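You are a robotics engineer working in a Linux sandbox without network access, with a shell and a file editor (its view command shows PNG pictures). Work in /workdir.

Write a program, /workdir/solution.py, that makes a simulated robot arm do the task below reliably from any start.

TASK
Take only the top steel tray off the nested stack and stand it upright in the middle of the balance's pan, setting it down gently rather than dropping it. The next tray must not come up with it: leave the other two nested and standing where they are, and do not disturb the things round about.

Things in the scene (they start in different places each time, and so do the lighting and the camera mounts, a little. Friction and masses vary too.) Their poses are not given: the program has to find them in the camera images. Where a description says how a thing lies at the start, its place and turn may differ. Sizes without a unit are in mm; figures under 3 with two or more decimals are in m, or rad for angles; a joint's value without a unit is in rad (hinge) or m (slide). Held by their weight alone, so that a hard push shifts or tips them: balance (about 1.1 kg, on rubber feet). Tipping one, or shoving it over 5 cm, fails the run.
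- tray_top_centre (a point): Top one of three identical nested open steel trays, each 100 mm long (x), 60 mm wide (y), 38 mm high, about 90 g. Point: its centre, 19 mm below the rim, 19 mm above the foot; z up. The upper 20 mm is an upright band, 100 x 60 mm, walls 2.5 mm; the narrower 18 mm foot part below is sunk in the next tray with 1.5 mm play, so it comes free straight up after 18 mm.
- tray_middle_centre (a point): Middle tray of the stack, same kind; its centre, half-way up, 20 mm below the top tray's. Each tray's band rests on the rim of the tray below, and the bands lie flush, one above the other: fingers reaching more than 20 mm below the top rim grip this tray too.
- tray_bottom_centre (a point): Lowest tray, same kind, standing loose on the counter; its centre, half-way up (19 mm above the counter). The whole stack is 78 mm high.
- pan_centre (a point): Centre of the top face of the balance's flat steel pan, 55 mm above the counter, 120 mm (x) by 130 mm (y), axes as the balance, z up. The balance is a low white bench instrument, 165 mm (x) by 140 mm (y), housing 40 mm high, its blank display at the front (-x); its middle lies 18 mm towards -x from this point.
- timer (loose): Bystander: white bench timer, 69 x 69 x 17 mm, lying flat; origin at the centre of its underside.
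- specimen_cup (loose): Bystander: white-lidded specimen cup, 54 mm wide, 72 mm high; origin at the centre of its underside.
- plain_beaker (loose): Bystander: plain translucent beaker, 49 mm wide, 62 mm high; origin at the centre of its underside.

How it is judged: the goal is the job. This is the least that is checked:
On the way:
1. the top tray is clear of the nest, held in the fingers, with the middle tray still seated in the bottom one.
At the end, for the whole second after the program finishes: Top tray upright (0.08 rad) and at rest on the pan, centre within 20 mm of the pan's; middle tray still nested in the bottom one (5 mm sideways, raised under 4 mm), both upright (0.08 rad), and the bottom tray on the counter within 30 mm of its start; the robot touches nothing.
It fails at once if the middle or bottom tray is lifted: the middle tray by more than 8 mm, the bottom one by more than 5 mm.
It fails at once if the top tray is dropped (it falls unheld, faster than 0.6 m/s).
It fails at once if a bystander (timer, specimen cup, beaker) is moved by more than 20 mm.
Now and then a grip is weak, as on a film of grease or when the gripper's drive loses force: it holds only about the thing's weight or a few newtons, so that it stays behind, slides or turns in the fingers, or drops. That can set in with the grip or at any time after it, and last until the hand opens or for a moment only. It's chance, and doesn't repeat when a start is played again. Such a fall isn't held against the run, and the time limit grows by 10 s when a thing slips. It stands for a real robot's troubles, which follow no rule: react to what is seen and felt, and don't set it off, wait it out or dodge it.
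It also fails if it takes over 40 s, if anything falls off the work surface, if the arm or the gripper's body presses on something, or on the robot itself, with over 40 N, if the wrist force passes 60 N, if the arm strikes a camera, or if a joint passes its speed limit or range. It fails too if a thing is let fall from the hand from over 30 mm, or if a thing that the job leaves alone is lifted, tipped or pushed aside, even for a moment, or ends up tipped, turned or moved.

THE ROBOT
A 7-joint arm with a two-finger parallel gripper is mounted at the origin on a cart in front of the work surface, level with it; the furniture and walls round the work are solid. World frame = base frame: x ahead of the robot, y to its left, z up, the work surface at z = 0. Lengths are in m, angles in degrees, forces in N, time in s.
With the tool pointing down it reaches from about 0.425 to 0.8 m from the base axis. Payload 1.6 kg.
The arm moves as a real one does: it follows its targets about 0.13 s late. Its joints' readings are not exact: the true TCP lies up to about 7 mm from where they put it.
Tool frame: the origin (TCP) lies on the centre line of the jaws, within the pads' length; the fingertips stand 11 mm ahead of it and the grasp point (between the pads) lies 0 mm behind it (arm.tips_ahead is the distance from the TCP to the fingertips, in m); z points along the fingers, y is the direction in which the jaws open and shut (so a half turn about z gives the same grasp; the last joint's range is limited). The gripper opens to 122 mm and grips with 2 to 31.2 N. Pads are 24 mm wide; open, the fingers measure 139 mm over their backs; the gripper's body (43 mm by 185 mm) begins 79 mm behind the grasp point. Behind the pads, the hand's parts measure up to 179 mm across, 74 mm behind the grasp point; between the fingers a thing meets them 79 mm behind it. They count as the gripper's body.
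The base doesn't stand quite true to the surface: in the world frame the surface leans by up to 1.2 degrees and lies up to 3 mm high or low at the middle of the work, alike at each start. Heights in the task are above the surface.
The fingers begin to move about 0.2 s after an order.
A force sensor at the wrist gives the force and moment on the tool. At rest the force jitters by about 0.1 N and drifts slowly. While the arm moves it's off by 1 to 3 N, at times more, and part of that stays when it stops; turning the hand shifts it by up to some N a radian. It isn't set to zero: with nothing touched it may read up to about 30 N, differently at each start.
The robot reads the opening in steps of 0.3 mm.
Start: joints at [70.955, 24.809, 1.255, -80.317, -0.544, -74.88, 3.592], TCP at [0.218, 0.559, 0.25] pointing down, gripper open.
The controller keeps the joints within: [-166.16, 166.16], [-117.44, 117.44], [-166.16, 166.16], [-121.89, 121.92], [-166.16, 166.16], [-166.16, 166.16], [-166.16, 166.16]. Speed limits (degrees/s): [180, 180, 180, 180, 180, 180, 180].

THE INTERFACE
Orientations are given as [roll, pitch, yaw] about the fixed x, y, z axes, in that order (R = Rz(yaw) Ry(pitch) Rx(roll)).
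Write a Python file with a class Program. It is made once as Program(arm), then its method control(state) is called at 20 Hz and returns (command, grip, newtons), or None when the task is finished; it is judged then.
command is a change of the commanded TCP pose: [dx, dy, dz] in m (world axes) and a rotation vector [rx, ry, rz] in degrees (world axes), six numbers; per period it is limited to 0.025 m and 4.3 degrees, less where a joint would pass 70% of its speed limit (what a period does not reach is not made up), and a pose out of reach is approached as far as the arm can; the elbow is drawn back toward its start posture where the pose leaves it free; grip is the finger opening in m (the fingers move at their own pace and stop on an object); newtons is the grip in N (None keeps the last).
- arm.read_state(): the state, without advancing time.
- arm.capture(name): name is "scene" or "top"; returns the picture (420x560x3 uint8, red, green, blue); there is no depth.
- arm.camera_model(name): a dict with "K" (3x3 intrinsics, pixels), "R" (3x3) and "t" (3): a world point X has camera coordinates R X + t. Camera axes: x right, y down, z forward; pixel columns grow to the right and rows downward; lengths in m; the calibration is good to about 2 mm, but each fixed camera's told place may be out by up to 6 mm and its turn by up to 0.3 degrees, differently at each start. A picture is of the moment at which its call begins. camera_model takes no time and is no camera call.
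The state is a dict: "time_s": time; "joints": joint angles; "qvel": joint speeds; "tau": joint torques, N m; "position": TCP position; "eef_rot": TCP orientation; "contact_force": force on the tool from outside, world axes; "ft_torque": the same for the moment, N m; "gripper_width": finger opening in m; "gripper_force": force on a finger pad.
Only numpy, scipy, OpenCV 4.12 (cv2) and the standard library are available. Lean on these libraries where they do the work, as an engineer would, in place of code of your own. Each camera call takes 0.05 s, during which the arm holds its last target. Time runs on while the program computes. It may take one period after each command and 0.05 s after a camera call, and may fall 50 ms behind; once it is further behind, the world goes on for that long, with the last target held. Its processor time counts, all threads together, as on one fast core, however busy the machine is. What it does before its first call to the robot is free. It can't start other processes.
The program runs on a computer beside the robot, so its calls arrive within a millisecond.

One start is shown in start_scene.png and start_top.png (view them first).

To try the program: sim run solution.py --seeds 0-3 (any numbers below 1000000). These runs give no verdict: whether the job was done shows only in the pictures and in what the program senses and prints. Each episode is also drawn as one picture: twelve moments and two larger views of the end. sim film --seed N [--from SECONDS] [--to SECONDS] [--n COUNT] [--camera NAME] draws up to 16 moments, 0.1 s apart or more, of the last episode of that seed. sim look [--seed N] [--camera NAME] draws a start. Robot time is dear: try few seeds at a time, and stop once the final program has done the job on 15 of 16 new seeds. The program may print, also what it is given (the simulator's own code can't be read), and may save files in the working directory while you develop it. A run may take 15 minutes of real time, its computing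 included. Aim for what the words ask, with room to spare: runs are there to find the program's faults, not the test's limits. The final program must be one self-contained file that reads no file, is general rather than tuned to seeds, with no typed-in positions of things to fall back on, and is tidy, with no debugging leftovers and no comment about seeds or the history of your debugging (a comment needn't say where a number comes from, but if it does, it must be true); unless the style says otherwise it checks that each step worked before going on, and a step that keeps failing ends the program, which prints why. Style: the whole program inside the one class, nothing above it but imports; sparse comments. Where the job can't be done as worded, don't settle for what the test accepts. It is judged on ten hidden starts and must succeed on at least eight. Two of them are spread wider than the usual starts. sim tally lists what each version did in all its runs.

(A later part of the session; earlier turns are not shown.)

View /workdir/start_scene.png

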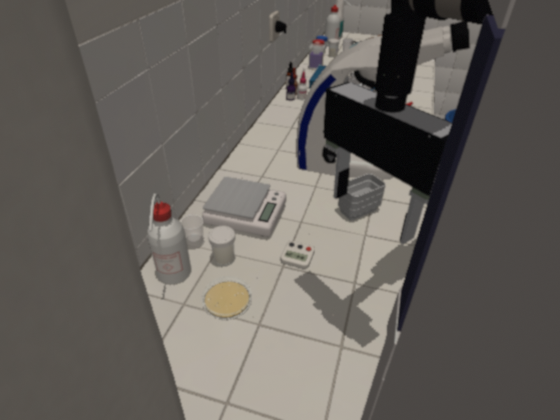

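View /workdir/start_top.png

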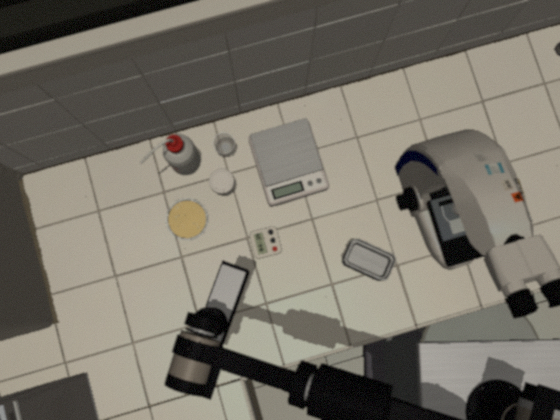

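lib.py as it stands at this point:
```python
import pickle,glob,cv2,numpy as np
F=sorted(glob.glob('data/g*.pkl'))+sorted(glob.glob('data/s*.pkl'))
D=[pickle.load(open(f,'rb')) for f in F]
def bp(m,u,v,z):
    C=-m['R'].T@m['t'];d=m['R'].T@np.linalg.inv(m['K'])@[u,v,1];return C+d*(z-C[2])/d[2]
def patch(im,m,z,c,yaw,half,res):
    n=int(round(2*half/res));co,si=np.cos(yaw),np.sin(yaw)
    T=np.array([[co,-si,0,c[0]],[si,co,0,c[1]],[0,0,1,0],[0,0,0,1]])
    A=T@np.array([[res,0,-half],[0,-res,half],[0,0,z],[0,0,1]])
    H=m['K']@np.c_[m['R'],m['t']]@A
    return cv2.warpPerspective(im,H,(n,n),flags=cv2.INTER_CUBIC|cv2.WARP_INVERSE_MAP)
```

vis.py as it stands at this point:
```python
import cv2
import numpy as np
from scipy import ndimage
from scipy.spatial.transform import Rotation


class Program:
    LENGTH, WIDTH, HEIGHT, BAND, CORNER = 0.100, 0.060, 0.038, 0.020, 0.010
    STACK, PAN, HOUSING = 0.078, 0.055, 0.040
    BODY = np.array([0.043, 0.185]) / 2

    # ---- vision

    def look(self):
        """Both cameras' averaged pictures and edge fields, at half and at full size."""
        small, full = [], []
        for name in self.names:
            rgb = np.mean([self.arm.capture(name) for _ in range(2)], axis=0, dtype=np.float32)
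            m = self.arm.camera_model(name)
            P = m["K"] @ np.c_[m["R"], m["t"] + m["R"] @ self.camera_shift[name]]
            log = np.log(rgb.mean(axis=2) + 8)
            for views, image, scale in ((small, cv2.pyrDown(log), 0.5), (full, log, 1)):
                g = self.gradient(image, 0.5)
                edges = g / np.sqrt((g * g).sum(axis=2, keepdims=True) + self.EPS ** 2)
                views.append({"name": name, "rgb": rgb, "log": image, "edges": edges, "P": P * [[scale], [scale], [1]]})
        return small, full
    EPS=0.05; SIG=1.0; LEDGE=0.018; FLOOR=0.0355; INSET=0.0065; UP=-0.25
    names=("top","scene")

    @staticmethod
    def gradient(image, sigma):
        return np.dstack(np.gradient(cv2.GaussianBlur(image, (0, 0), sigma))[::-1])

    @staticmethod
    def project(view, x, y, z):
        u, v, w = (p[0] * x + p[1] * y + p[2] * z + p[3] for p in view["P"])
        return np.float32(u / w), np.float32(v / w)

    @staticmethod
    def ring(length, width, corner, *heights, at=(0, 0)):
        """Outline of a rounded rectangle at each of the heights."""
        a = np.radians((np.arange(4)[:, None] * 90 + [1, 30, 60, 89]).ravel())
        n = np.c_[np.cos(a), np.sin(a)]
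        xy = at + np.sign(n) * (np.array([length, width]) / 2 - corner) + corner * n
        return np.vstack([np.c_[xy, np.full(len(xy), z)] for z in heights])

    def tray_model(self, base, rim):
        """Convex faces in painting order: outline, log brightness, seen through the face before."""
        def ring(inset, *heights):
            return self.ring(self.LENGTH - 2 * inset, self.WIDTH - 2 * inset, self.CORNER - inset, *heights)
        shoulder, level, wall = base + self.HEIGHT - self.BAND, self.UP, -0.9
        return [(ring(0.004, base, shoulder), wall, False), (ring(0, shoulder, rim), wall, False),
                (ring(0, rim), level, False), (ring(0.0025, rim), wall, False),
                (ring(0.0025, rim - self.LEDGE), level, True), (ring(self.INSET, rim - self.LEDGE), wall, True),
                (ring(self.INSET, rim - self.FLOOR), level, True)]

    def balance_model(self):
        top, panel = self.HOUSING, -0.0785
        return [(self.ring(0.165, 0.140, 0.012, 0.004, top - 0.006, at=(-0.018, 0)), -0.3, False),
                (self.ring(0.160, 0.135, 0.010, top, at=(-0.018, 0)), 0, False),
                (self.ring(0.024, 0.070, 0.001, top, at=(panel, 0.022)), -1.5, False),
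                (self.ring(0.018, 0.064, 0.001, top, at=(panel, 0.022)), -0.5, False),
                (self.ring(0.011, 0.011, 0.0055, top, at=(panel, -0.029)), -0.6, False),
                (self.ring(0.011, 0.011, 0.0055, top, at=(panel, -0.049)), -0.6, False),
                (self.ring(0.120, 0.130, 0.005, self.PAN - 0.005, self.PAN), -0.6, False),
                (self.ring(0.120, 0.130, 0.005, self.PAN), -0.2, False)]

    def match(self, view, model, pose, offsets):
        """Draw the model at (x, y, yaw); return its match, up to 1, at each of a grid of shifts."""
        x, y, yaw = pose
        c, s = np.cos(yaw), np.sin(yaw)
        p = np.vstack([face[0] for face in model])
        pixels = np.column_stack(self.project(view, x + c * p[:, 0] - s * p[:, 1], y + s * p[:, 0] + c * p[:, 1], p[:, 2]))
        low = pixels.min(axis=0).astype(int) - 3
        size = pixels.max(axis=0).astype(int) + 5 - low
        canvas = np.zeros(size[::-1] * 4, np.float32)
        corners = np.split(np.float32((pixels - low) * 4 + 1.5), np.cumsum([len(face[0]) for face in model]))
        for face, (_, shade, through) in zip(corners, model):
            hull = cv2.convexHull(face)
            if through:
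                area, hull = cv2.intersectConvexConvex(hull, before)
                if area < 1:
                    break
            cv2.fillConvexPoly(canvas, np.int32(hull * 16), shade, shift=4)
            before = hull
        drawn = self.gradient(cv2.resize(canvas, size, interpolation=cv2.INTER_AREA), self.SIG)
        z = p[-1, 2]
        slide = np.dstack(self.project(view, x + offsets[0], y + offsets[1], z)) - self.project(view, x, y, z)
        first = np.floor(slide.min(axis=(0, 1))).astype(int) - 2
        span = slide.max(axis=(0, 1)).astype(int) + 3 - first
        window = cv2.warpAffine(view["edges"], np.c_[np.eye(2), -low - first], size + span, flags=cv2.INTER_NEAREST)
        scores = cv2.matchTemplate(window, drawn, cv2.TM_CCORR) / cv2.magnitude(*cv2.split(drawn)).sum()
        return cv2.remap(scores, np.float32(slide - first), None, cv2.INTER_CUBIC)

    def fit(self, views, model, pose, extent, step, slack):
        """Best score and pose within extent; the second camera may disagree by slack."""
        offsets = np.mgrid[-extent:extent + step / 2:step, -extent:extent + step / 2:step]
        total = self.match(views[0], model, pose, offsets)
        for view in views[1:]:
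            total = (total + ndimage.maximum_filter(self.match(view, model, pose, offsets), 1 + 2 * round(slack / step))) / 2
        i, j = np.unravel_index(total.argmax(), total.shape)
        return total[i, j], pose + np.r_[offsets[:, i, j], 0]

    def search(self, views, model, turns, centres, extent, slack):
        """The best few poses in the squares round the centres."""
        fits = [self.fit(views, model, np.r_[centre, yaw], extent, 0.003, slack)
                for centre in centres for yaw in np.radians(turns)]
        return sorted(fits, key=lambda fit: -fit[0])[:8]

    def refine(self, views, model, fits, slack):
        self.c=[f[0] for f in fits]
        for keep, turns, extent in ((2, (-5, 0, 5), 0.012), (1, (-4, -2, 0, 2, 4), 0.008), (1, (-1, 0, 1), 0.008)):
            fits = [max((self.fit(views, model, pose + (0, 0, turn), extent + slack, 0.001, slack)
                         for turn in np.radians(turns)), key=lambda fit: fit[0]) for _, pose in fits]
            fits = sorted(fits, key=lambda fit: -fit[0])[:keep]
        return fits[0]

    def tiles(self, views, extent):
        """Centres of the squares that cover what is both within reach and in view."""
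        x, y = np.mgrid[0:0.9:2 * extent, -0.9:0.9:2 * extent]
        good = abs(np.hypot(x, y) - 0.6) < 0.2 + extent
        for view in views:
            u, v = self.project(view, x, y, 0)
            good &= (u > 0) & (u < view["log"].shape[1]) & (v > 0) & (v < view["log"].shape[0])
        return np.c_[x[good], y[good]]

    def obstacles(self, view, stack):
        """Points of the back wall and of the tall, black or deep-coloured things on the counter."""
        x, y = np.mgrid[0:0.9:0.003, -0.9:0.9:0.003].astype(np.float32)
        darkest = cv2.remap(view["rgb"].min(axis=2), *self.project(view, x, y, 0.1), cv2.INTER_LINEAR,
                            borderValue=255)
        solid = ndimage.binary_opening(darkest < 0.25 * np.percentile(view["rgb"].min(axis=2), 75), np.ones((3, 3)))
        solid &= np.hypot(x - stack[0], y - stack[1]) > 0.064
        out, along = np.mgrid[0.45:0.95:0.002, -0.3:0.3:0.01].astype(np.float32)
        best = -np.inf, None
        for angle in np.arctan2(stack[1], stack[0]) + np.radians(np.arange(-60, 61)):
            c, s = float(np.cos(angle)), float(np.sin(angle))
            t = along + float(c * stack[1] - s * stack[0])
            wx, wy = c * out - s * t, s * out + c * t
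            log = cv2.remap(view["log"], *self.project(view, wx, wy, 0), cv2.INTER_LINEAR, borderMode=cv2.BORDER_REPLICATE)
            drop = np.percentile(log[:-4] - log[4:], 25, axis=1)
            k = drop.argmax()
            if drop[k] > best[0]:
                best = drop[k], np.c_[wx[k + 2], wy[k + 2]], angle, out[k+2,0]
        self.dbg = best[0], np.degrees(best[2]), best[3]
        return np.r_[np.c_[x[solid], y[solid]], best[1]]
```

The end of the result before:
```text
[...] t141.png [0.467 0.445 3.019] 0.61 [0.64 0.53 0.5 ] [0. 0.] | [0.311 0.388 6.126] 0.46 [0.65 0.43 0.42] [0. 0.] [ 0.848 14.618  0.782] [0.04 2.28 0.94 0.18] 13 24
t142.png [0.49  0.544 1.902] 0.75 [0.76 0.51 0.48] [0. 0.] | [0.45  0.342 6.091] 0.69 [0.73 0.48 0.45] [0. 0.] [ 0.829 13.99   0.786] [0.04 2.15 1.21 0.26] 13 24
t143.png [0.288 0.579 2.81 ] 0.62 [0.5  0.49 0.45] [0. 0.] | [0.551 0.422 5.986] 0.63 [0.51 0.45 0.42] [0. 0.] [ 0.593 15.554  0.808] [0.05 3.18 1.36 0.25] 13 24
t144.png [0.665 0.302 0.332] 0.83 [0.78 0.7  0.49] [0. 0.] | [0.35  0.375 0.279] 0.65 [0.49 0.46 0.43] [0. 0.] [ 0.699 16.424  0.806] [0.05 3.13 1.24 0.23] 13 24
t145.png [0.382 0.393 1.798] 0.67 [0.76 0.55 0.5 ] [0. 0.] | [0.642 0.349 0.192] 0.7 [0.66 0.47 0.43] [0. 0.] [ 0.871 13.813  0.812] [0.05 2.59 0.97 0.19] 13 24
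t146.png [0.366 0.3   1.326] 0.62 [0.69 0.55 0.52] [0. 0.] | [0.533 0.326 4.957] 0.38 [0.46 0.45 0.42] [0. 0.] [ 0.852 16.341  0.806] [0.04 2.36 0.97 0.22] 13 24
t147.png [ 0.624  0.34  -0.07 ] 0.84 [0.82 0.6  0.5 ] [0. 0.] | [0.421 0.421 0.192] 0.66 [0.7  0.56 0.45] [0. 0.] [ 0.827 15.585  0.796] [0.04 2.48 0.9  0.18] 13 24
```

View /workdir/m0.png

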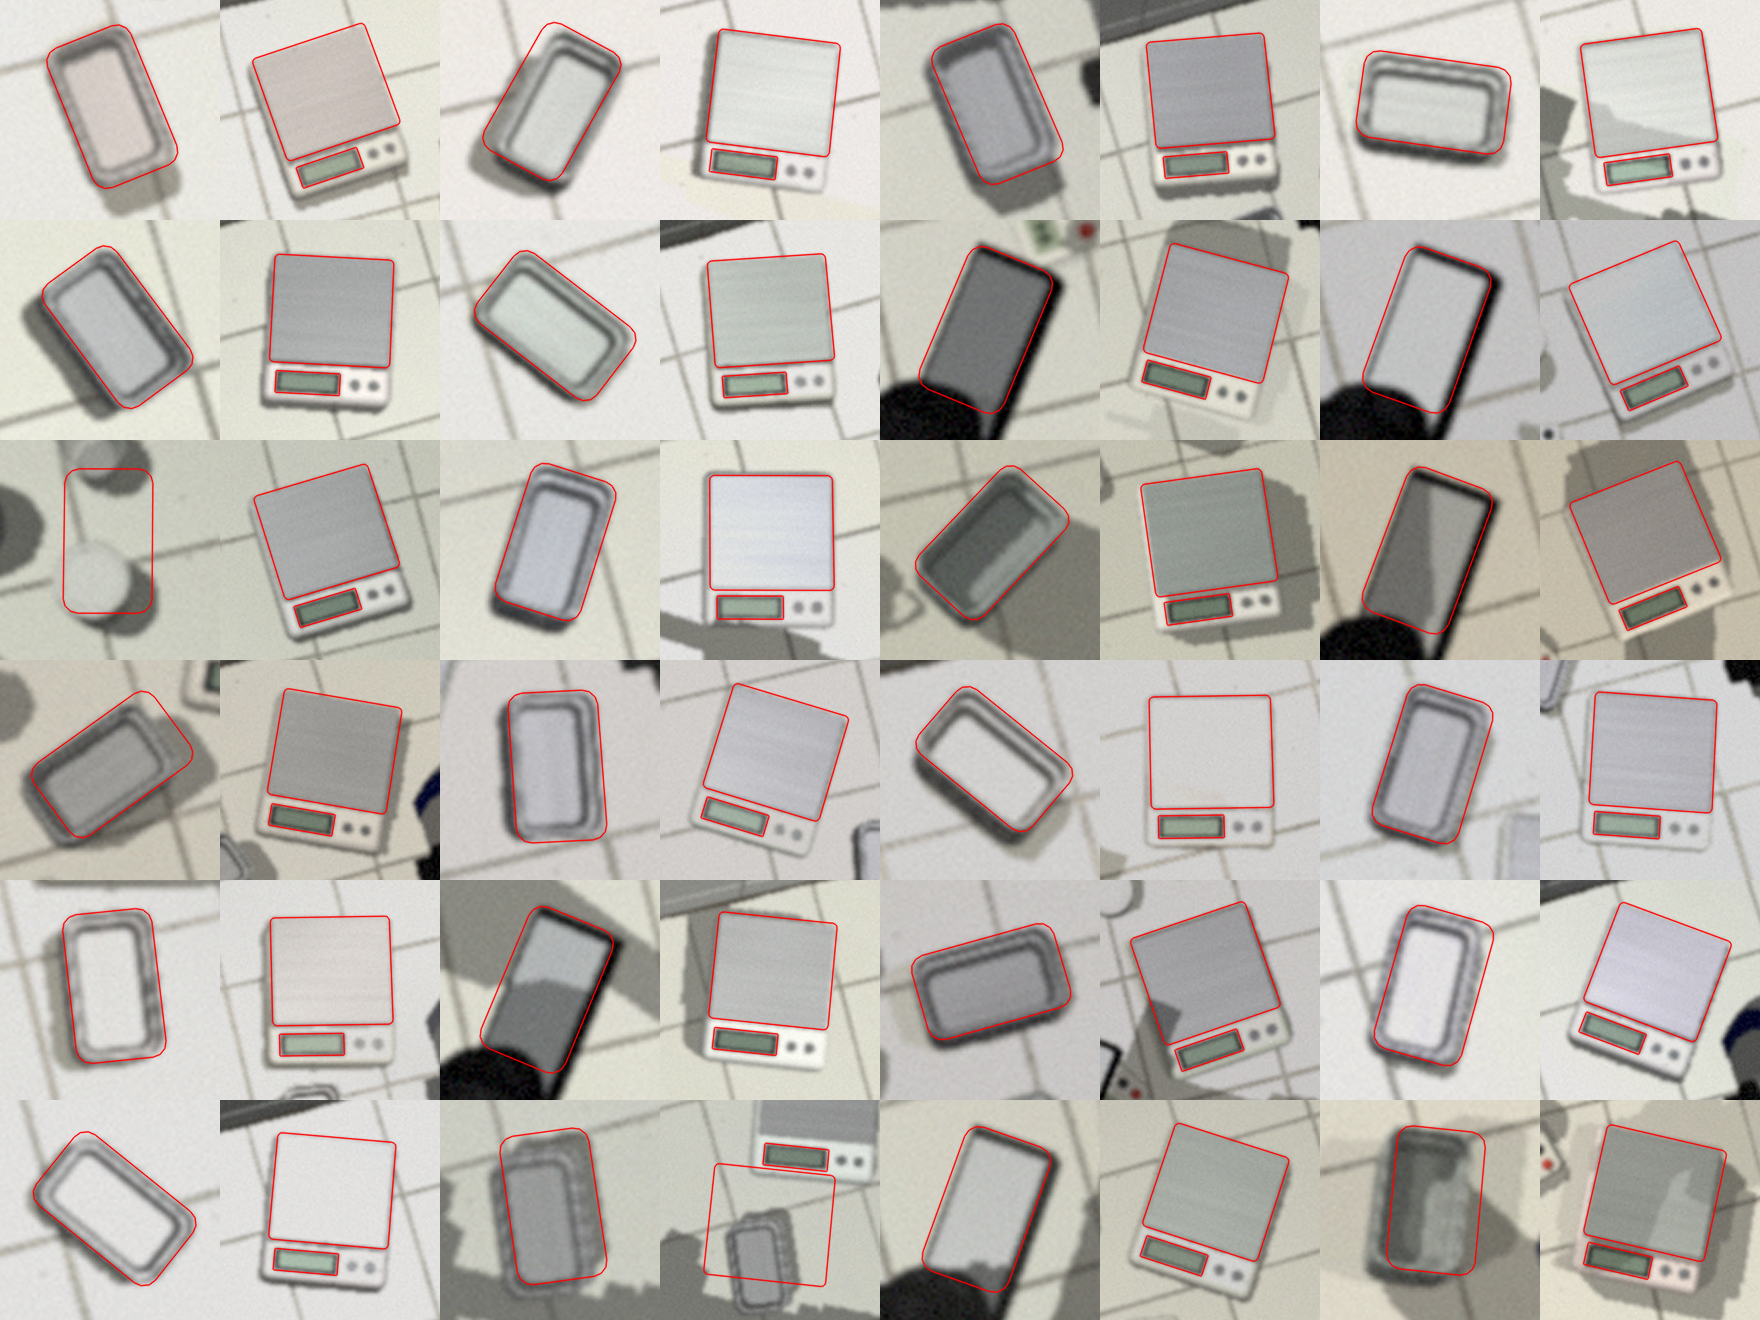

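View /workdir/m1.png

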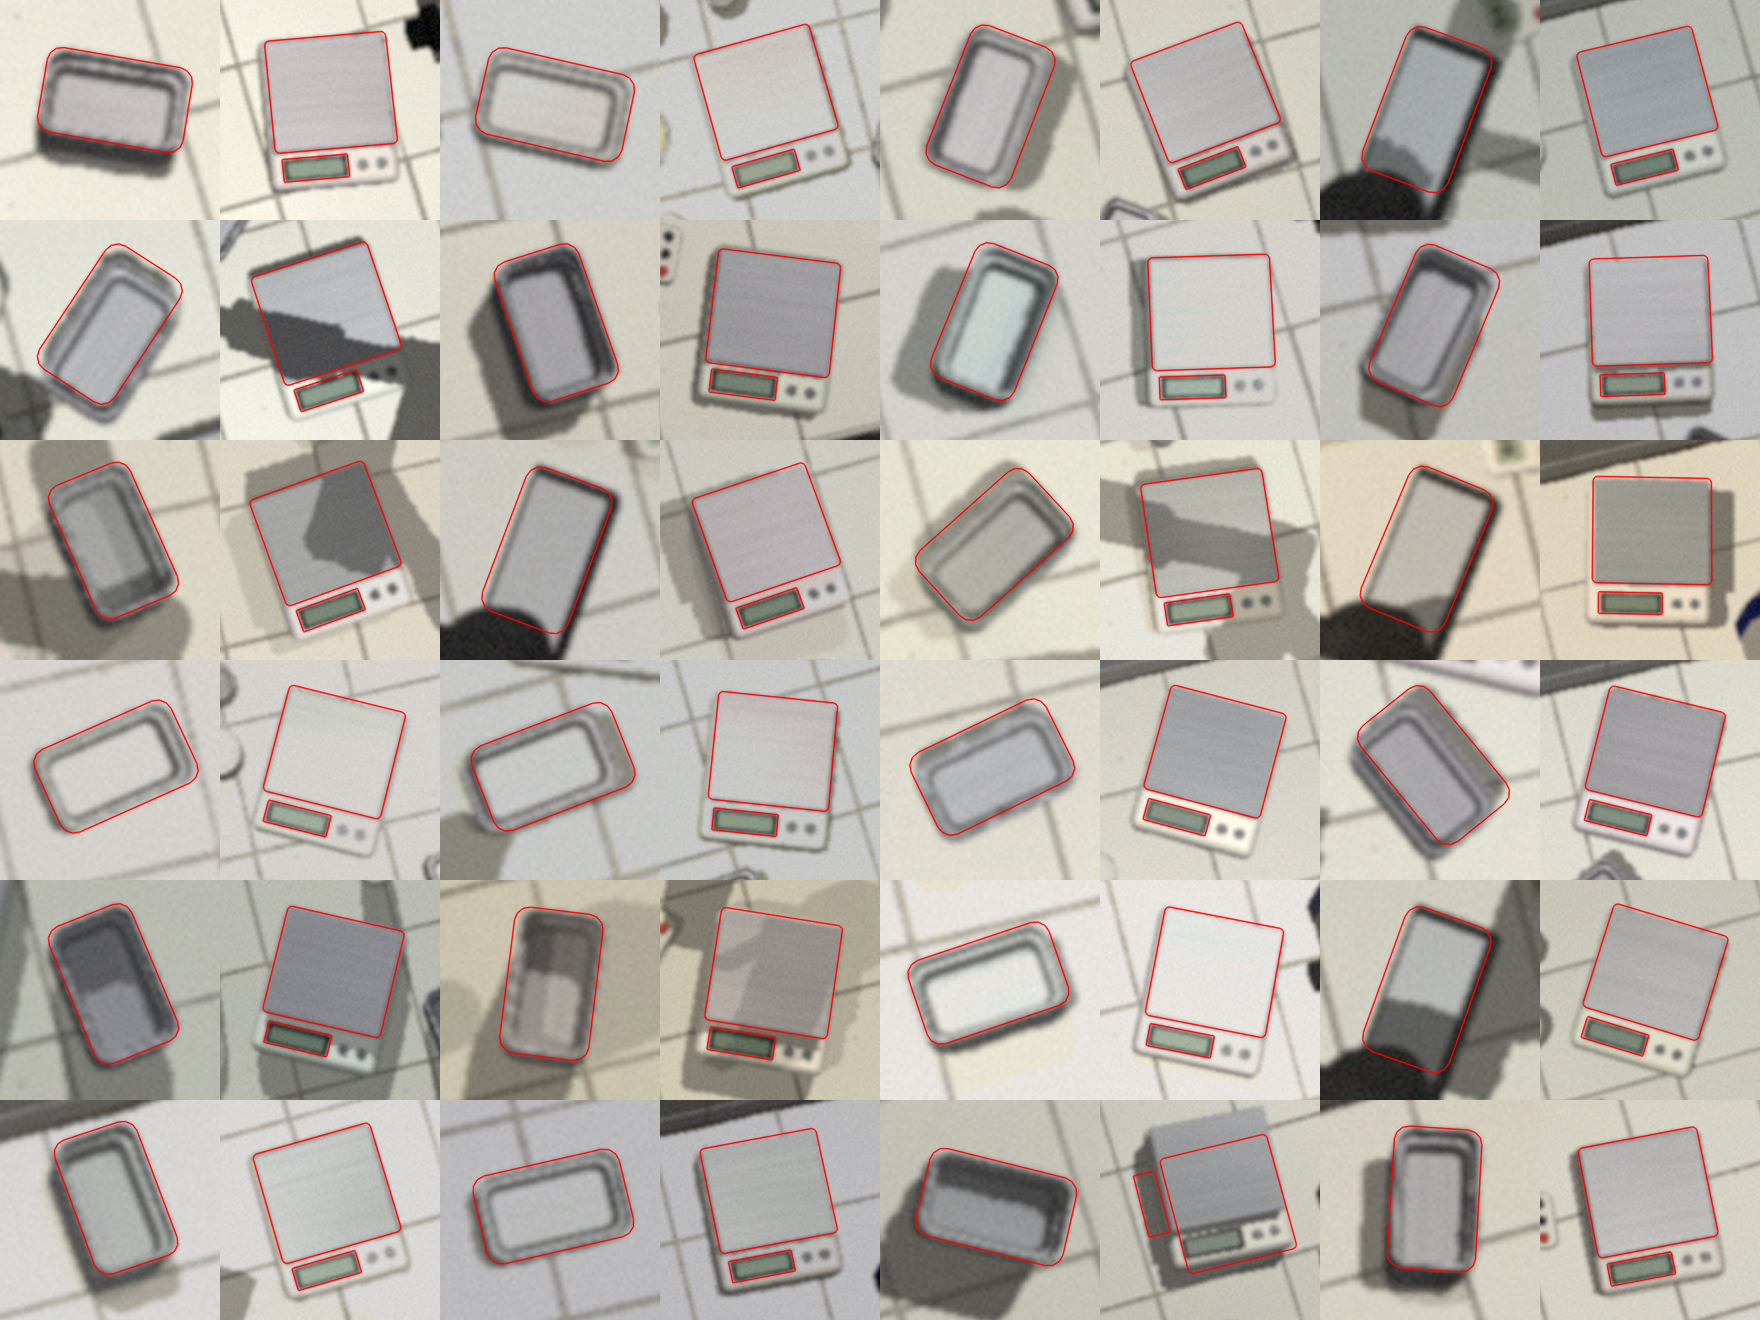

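```bash
cd /workdir; cat > solution.py <<'E'
import cv2
import numpy as np
from scipy import ndimage
from scipy.spatial.transform import Rotation


class Program:
    """Takes the top tray off the stack and stands it on the balance.

    The cameras give the places; touch gives the tray's height and centres the jaws on it.
    """

    LENGTH, WIDTH, HEIGHT, BAND, WALL, FLOOR = 0.100, 0.060, 0.038, 0.020, 0.0025, 0.036
    STACK, PAN, HOUSING = 0.078, 0.055, 0.040
    BODY = np.array([0.043, 0.185]) / 2
    FINGERS = 0.017      # both fingers' thickness
    BITE = 0.013         # fingertips below the rim
    CARRY = 0.090        # tray's foot above the counter, clear of the bystanders
    PERIOD = 0.05

    class Failed(Exception):
        pass

    class Missed(Exception):
        """A step went wrong in a way that a new look and a new grip may mend."""

    def __init__(self, arm):
        self.arm = arm
        self.camera_shift = {"top": np.zeros(3), "scene": np.zeros(3)}
        self.opening, self.newtons, self.held = 0.0, 5.0, None
        self.steps = self.run()

    def control(self, state):
        self.state = state
        try:
            return next(self.steps, None)
        except self.Failed as why:
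            print("Stopped:", why)
            return None

    # ---- the job

    def run(self):
        self.sync()
        yield from self.move(self.target + (0, 0, 0.14))
        yield from self.wait(0.2)
        self.lookout = self.target.copy()
        self.survey()
        tray, rim = self.stack, self.STACK
        for _ in range(4):
            yield from self.wait(self.PERIOD)
            self.sync()
            try:
                yield from self.pick(tray, rim)
                yield from self.place(tray, rim)
            except self.Missed as why:
                print("Missed:", why)
            yield from self.withdraw()
            tray, rim = self.find_again()
            off = np.linalg.norm(tray[:2] - self.pan[:2])
            if rim > self.STACK and off < 0.014:
                print(f"The tray stands on the pan, {off * 1000:.0f} mm from its centre.")
                return
        raise self.Failed("the tray is not in the middle of the pan after four tries")

    def pick(self, tray, rim):
        tips = self.arm.tips_ahead
        across, along = self.clearance(tray[:2], tray[2]), self.clearance(tray[:2], tray[2] + np.pi / 2)
        self.note("clear", across, along)
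        yaw, width = (tray[2] + np.pi / 2, self.LENGTH) if across < 0.008 and along > across else (tray[2], self.WIDTH)
        bearing = np.arctan2(tray[1], tray[0])
        yaw = bearing + (yaw - bearing + np.pi / 2) % np.pi - np.pi / 2
        jaw = np.array([-np.sin(yaw), np.cos(yaw), 0])

        self.opening, self.newtons = 0.0, 5.0
        yield from self.move((*tray[:2], self.STACK + tips + 0.06), yaw, turned_by=0.7)
        yield from self.move((*tray[:2], rim + tips + 0.015), speed=0.15)
        yield from self.settle(0.002)
        for _ in range(2):
            expected = rim - self.FLOOR + tips
            floor = yield from self.touch_down(expected - 0.016, 0.025)
            self.note("floor", floor, expected)
            if floor is None:
                raise self.Missed("no tray floor felt")
            self.grip_z = floor + self.FLOOR - self.BITE
            early = floor > expected + 0.011
            yield from self.move((*self.target[:2], floor + 0.004 if early else self.grip_z), speed=0.1)
            offset = yield from self.feel_wall(jaw, width)
            self.note("offset", offset)
            self.opening = 0.0
            yield from self.move(self.target + offset * jaw, speed=0.05)
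            if not early:
                break
        else:
            raise self.Missed("the fingers stop short of the tray's floor")

        yield from self.move((*self.target[:2], self.grip_z + self.BITE + 0.010), speed=0.1)
        yield from self.set_jaws(width + 0.020)
        blocked = yield from self.touch_down(self.grip_z, 0.03)
        if blocked is not None:
            raise self.Missed("a finger landed on something beside the tray")
        yield from self.settle(0.001)
        yield from self.close_on(width)
        self.grip_at = self.target.copy()
        yield from self.move(self.target + (0, 0, 0.024), speed=0.05)
        yield from self.move(self.grip_at + (0, 0, max(0.03, self.CARRY + self.HEIGHT - rim)), speed=0.15)

    def place(self, tray, rim):
        # The hand's offset from where the cameras saw the tray applies at the pan as well.
        goal = self.pan[:2] + self.grip_at[:2] - tray[:2]
        down = self.grip_z + self.PAN + self.HEIGHT - rim
        path = np.linspace(tray[:2], self.pan[:2], 6)

        def merit(turn):
            gaps = [self.clearance(p, self.yaw + turn * k / 5) for k, p in enumerate(path)]
            return min(*gaps[1:], 0.025) - 0.004 * abs(turn)
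        turn = max(np.radians(np.arange(-90, 91, 10)), key=merit)
        if rim > self.STACK:
            turn = 0
        self.note("turn", np.degrees(turn), merit(turn))
        yield from self.move((*goal, self.target[2]), self.yaw + turn, speed=0.22)
        yield from self.move((*goal, down + 0.014), speed=0.1)
        yield from self.settle(0.002)
        contact = yield from self.touch_down(down - 0.010, 0.015)
        self.note("contact", contact, down)
        if contact is not None:
            yield from self.move((*goal, contact + 0.0005), speed=0.05)

    def withdraw(self):
        """Open the hand gently, rise, and leave both cameras a free view."""
        width, self.held = self.state["gripper_width"], None
        if width > 0.03:
            self.newtons = 3.0
            yield from self.wait(0.2)
            yield from self.set_jaws(width + 0.022)
        yield from self.move((*self.target[:2], max(self.target[2] + 0.03, 0.15)), speed=0.15)
        self.opening = 0.0
        yield from self.move(self.lookout)
        yield from self.wait(0.2)

    # ---- motion and touch

    def sync(self):
        self.target = np.array(self.state["position"])
        self.yaw = np.radians(self.state["eef_rot"][2])

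    def step(self, position=None, yaw=None):
        """One period towards a new target, watching that a held tray is still there."""
        position = self.target if position is None else np.array(position)
        yaw = self.yaw if yaw is None else yaw
        command = np.r_[position - self.target, 0, 0, np.degrees(yaw - self.yaw)]
        self.target, self.yaw = position, yaw
        yield command, self.opening, self.newtons
        if self.held and self.state["gripper_width"] < self.held - 0.004:
            raise self.Missed("the tray slipped from the fingers")

    def wait(self, seconds):
        for _ in range(round(seconds / self.PERIOD)):
            yield from self.step()

    def move(self, goal, yaw=None, speed=0.36, turned_by=1.0):
        """A smooth move that arcs round the base; speed is the peak."""
        def polar(p):
            return np.array([np.hypot(p[0], p[1]), np.arctan2(p[1], p[0]), p[2]])

        def ease(t):
            return (1 - np.cos(np.pi * min(t, 1))) / 2
        start, end, first = polar(self.target), polar(goal), self.yaw
        turn = 0 if yaw is None else yaw - first
        distance = np.linalg.norm(goal - self.target)
        seconds = max(np.pi / 2 * max(distance / speed, abs(turn) / 1.4 / turned_by), np.sqrt(distance * 3))
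        count = int(seconds / self.PERIOD) + 1
        for t in np.arange(1, count + 1) / count:
            r, bearing, z = start + (end - start) * ease(t)
            yield from self.step((r * np.cos(bearing), r * np.sin(bearing), z), first + turn * ease(t / turned_by))

    def settle(self, tolerance):
        for _ in range(30):
            error = np.linalg.norm(self.state["position"] - self.target)
            if error < tolerance and abs(self.state["qvel"]).max() < 1.0:
                return
            yield from self.step()
        self.note("unsettled", self.state["position"] - self.target)
        if error > 0.006:
            raise self.Missed("the arm does not reach its target")

    def touch_down(self, lowest, speed):
        """Descend until something is felt and return the TCP's height there, or None at lowest."""
        forces = [self.state["contact_force"][2]]
        lagging = 4
        while lagging:
            lagging -= self.target[2] <= lowest
            yield from self.step((*self.target[:2], max(lowest, self.target[2] - speed * self.PERIOD)))
            forces.append(self.state["contact_force"][2])
            if forces[-1] - np.median(forces[-16:]) > 4.0:
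                height = self.state["position"][2]
                yield from self.step((*self.target[:2], height))
                return height
        return None

    def feel_wall(self, jaw, width):
        """Spread the fingers inside the tray until one meets a wall; return the tray's offset along jaw."""
        full = width - 2 * self.WALL - self.FINGERS
        self.opening, self.newtons = full - 0.030, 2.0
        yield from self.wait(0.3)
        yield from self.settle(0.001)
        forces = []
        while self.opening < full + 0.004:
            self.opening += 0.0007
            yield from self.step()
            forces.append(self.state["contact_force"] @ jaw)
            if len(forces) > 6:
                push = np.array(forces[-2:]) - np.mean(forces[-14:-3])
                if abs(push.mean()) > 0.35 and abs(push).min() > 0.2:
                    return np.sign(push[-1]) * max(full - self.state["gripper_width"], 0) / 2
        return 0.0

    def set_jaws(self, opening):
        self.opening = min(opening, 0.121)
        for _ in range(30):
            yield from self.step()
            if abs(self.state["gripper_width"] - self.opening) < 0.002:
                return
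        raise self.Failed("the fingers do not open")

    def close_on(self, width):
        self.newtons = 4.0
        for self.opening in np.arange(width + 0.010, width - 0.008, -0.002):
            yield from self.step()
        self.opening, self.newtons = width - 0.020, 20.0
        yield from self.wait(0.45)
        self.note("grip", self.state["gripper_width"], self.state["gripper_force"])
        if abs(self.state["gripper_width"] - width) > 0.004:
            raise self.Missed("the grip has the wrong width")
        self.held = width

    def note(self, *a):
        print(round(self.state["time_s"], 2), *[np.round(x, 4) if not isinstance(x, (str, type(None))) else x for x in a])

    # ---- finding things

    def survey(self):
        """Find the pan, align the two cameras on it, then find the stack and what stands near."""
        small, full = self.look()
        model = self.balance_model()
        panel = [(outline, -1.0, False) for outline, _, _ in (model[2], *model[4:6])]
        starts = self.search(full[:1], panel, range(0, 360, 10), self.tiles(full, 0.12), 0.12, 0)
        score, pan = self.refine(full, model, starts, 0.02)
        self.note("pan", score, pan)
        if score < 0.36:
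            raise self.Failed("the balance is not to be seen")
        top, scene = (self.fit([view], model, pan, extent, 0.001, 0)[1] for view, extent in zip(full, (0.004, 0.025)))
        gap = scene - top
        self.pan = top + gap / 3
        self.camera_shift = {"top": -gap / 3, "scene": gap * 2 / 3}

        small, full = self.look()
        score, self.stack = self.find_tray(small, full, 0, self.STACK, self.tiles(full, 0.08), 0.08)
        self.note("stack", score, self.stack, gap)
        if score < 0.40:
            raise self.Failed("the stack is not to be seen")
        self.solid = self.obstacles(full[0])

    def find_tray(self, small, full, base, rim, centres, extent):
        model = self.tray_model(base, rim)
        return self.refine(full, model, self.search(small, model, range(0, 180, 15), centres, extent, 0.006), 0.005)

    def find_again(self):
        """Where the top tray stands now: its pose and the height of its rim."""
        small, full = self.look()
        three, two = (self.refine(full, self.tray_model(0, rim), [(0, self.stack)], 0.005)
                      for rim in (self.STACK, self.STACK - self.BAND))
        on_pan = self.find_tray(small, full, self.PAN, self.PAN + self.HEIGHT, [self.pan[:2]], 0.05)
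        self.note("again", *three, *two, *on_pan)
        if three[0] > two[0] and three[0] > on_pan[0]:
            return three[1], self.STACK
        if on_pan[0] > 0.40:
            return on_pan[1], self.PAN + self.HEIGHT
        raise self.Failed("the tray does not stand upright anywhere in sight")

    def look(self):
        """Both cameras' averaged pictures and edge fields, at half and at full size."""
        small, full = [], []
        for name, shift in self.camera_shift.items():
            rgb = np.mean([self.arm.capture(name) for _ in range(2)], axis=0, dtype=np.float32)
            m = self.arm.camera_model(name)
            P = m["K"] @ np.c_[m["R"], m["t"] + m["R"] @ shift]
            log = np.log(rgb.mean(axis=2) + 8)
            for views, image, scale in ((small, cv2.pyrDown(log), 0.5), (full, log, 1)):
                g = self.gradient(image, 0.5)
                edges = g / np.sqrt((g * g).sum(axis=2, keepdims=True) + 0.05 ** 2)
                views.append({"rgb": rgb, "log": image, "edges": edges, "P": P * [[scale], [scale], [1]]})
        return small, full

E
python3 - <<'E'
v=open('vis.py').read()
a=v.index('    @staticmethod\n    def gradient');b=v.index('    def obstacles')
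v=v[a:b]
v=v.replace("self.CORNER - inset","0.013 - inset").replace("self.UP","-0.25").replace("self.LEDGE","0.018").replace("self.INSET","0.0072").replace("self.SIG","1.0").replace("ring(0.0025,","ring(self.WALL,").replace("        self.c=[f[0] for f in fits]\n","")
v+='''    def obstacles(self, view):
        """Points on the back wall and on tall black or deep-coloured things, such as the microscope."""
        x, y = np.mgrid[0:0.9:0.003, -0.9:0.9:0.003]
        weakest = view["rgb"].min(axis=2)
        dark = cv2.remap(weakest, *self.project(view, x, y, 0.1), cv2.INTER_LINEAR, borderValue=255)
        solid = ndimage.binary_opening(dark < 0.25 * np.percentile(weakest, 75), np.ones((3, 3)))
        solid &= np.hypot(x - self.stack[0], y - self.stack[1]) > 0.064
        solid &= np.hypot(x - self.lookout[0], y - self.lookout[1]) > 0.16

        # The wall's foot is the long straight line where the counter darkens most.
        out, along = np.mgrid[0.45:0.95:0.002, -0.3:0.3:0.005]
        lines = []
        for angle in np.arctan2(self.stack[1], self.stack[0]) + np.radians(np.arange(-60, 61)):
            c, s = np.cos(angle), np.sin(angle)
            t = along + c * self.stack[1] - s * self.stack[0]
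            wx, wy = c * out - s * t, s * out + c * t
            log = cv2.remap(view["log"], *self.project(view, wx[:, ::3], wy[:, ::3], 0), cv2.INTER_LINEAR,
                            borderMode=cv2.BORDER_REPLICATE)
            drop = np.percentile(log[:-4] - log[4:], 25, axis=1)
            k = drop.argmax()
            lines.append((drop[k], np.c_[wx[k + 2], wy[k + 2]]))
        return np.r_[np.c_[x[solid], y[solid]], max(lines, key=lambda line: line[0])[1]]

    def clearance(self, centre, yaw):
        """Gap between the gripper's body and the nearest obstacle; negative where they overlap."""
        c, s = np.cos(yaw), np.sin(yaw)
        beyond = abs((self.solid - centre) @ [[c, -s], [s, c]]) - self.BODY
        return beyond.max(axis=1).min()
'''
open('solution.py','a').write(v)
E
cat > mk.sh <<'E'
#!/bin/bash
# dev build with logging
cp solution.py dev.py; cat >> dev.py <<'X'

import pickle,time
_c=Program.control;_l=Program.look
def control(self,st):
    self.__dict__.setdefault('L',[]);self.__dict__.setdefault('I',[])
    r=_c(self,st)
    self.L.append(dict(st,target=self.target.copy(),opening=self.opening))
    if r is None:
        f='/workdir/data/r%d.pkl'%time.time_ns();pickle.dump((self.L,self.I),open(f,'wb'));print('LOG',f)
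    return r
Program.control=control
_i=Program.__init__
class W:
    def __init__(s,a,p): s.a=a;s.p=p;s.tips_ahead=a.tips_ahead;s.camera_model=a.camera_model;s.read_state=a.read_state
    def capture(s,n):
        im=s.a.capture(n);s.p.I.append((n,im,s.a.camera_model(n)));return im
def init(self,arm): _i(self,W(arm,self))
Program.__init__=init
X
E
cat > go.sh <<'E'
#!/bin/bash
bash mk.sh; sim run dev.py --seeds $1 > o.txt; python3 - <<'X'
import re,os
t=open('o.txt').read()
for blk in re.split(r'(?m)^(?=seed \d+: )',t):
    m=re.match(r'seed (\d+):',blk);f=re.search(r'LOG (\S+)',blk)
    if m and f: os.rename(f[1],f'data/run{m[1]}.pkl')
X
grep -v LOG o.txt
E
cat > tv2.py <<'E'
from lib import *
import solution,sys
cv2.setNumThreads(1)
class A:
    def __init__(s,d): s.d=d;s.i=0
    def capture(s,n): s.i+=1;return s.d[n][s.i%len(s.d[n])]
    def camera_model(s,n): return s.d[n+'_m']
def f(i):
    p=solution.Program(A(D[i]));p.lookout=np.array([.218,.559,.39]);o=[]
    p.note=lambda *a:o.append(' '.join(str(x if isinstance(x,str) else np.round(x,3)) for x in a))
    try:
        p.survey();o.append('clear %.3f %.3f'%(p.clearance(p.stack[:2],p.stack[2]),p.clearance(p.stack[:2],p.stack[2]+1.571)))
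    except p.Failed as e: o.append(str(e))
    return F[i][-8:]+' '+' | '.join(o)
from multiprocessing import Pool
for r in Pool(4).map(f,range(len(D))): print(r)
E
OMP_NUM_THREADS=1 python3 tv2.py
```

```text
_936.pkl pan 0.651 [0.453 0.357 6.231] | stack 0.76 [0.648 0.27  0.681] [0.004 0.003 0.   ] | clear 0.023 -0.004
_937.pkl pan 0.721 [0.389 0.317 6.021] | stack 0.896 [0.575 0.322 1.571] [0.    0.012 0.   ] | clear 0.042 0.026
_933.pkl pan 0.69 [0.615 0.358 0.175] | stack 0.709 [0.412 0.292 1.1  ] [-0.013  0.003  0.   ] | clear 0.033 0.032
_938.pkl pan 0.698 [0.61  0.287 5.917] | stack 0.544 [0.387 0.369 0.332] [-0.015  0.016  0.   ] | clear 0.070 0.138
_969.pkl pan 0.692 [0.343 0.386 5.917] | stack 0.877 [0.543 0.356 0.925] [0.006 0.003 0.   ] | clear 0.069 0.042
_966.pkl pan 0.213 [0.466 0.196 2.077] | the balance is not to be seen
_972.pkl pan 0.675 [0.538 0.459 6.161] | stack 0.714 [0.347 0.299 2.793] [0.004 0.003 0.   ] | clear 0.068 0.048
_975.pkl pan 0.19 [0.463 0.266 1.763] | the balance is not to be seen
s106.pkl pan 0.664 [0.339 0.286 6.039] | stack 0.554 [0.503 0.313 3.019] [0.005 0.005 0.   ] | clear 0.011 0.082
s110.pkl pan 0.484 [0.333 0.354 0.157] | stack 0.563 [0.502 0.409 2.409] [0.007 0.009 0.   ] | clear 0.071 0.086
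s111.pkl pan 0.573 [0.522 0.37  0.384] | stack 0.54 [0.337 0.347 1.553] [-0.004  0.006  0.   ] | clear 0.089 0.070
s123.pkl pan 0.586 [0.323 0.339 6.109] | stack 0.548 [ 0.553  0.284 -0.122] [-0.009 -0.001  0.   ] | clear -0.012 0.050
s128.pkl pan 0.604 [0.312 0.361 0.279] | stack 0.656 [0.43  0.474 2.513] [-0.005  0.012  0.   ] | clear 0.114 0.121
s129.pkl pan 0.602 [0.282 0.346 6.178] | stack 0.701 [0.509 0.281 0.332] [0.002 0.001 0.   ] | clear -0.014 0.023
s132.pkl pan 0.657 [0.372 0.378 0.367] | stack 0.735 [0.559 0.356 0.419] [-0.009  0.008  0.   ] | clear 0.058 0.051
s135.pkl pan 0.63 [0.627 0.295 0.017] | stack 0.562 [0.395 0.394 2.356] [0.    0.013 0.   ] | clear 0.133 0.074
s140.pkl pan 0.621 [0.51  0.492 6.056] | stack 0.671 [0.451 0.352 0.401] [ 0.008 -0.001  0.   ] | clear 0.038 0.104
s141.pkl pan 0.518 [0.315 0.349 6.126] | stack 0.651 [0.472 0.41  3.019] [0.004 0.015 0.   ] | clear 0.101 0.098
s144.pkl pan 0.206 [0.656 0.318 1.902] | the balance is not to be seen
s146.pkl pan 0.297 [0.517 0.309 4.922] | the balance is not to be seen
```

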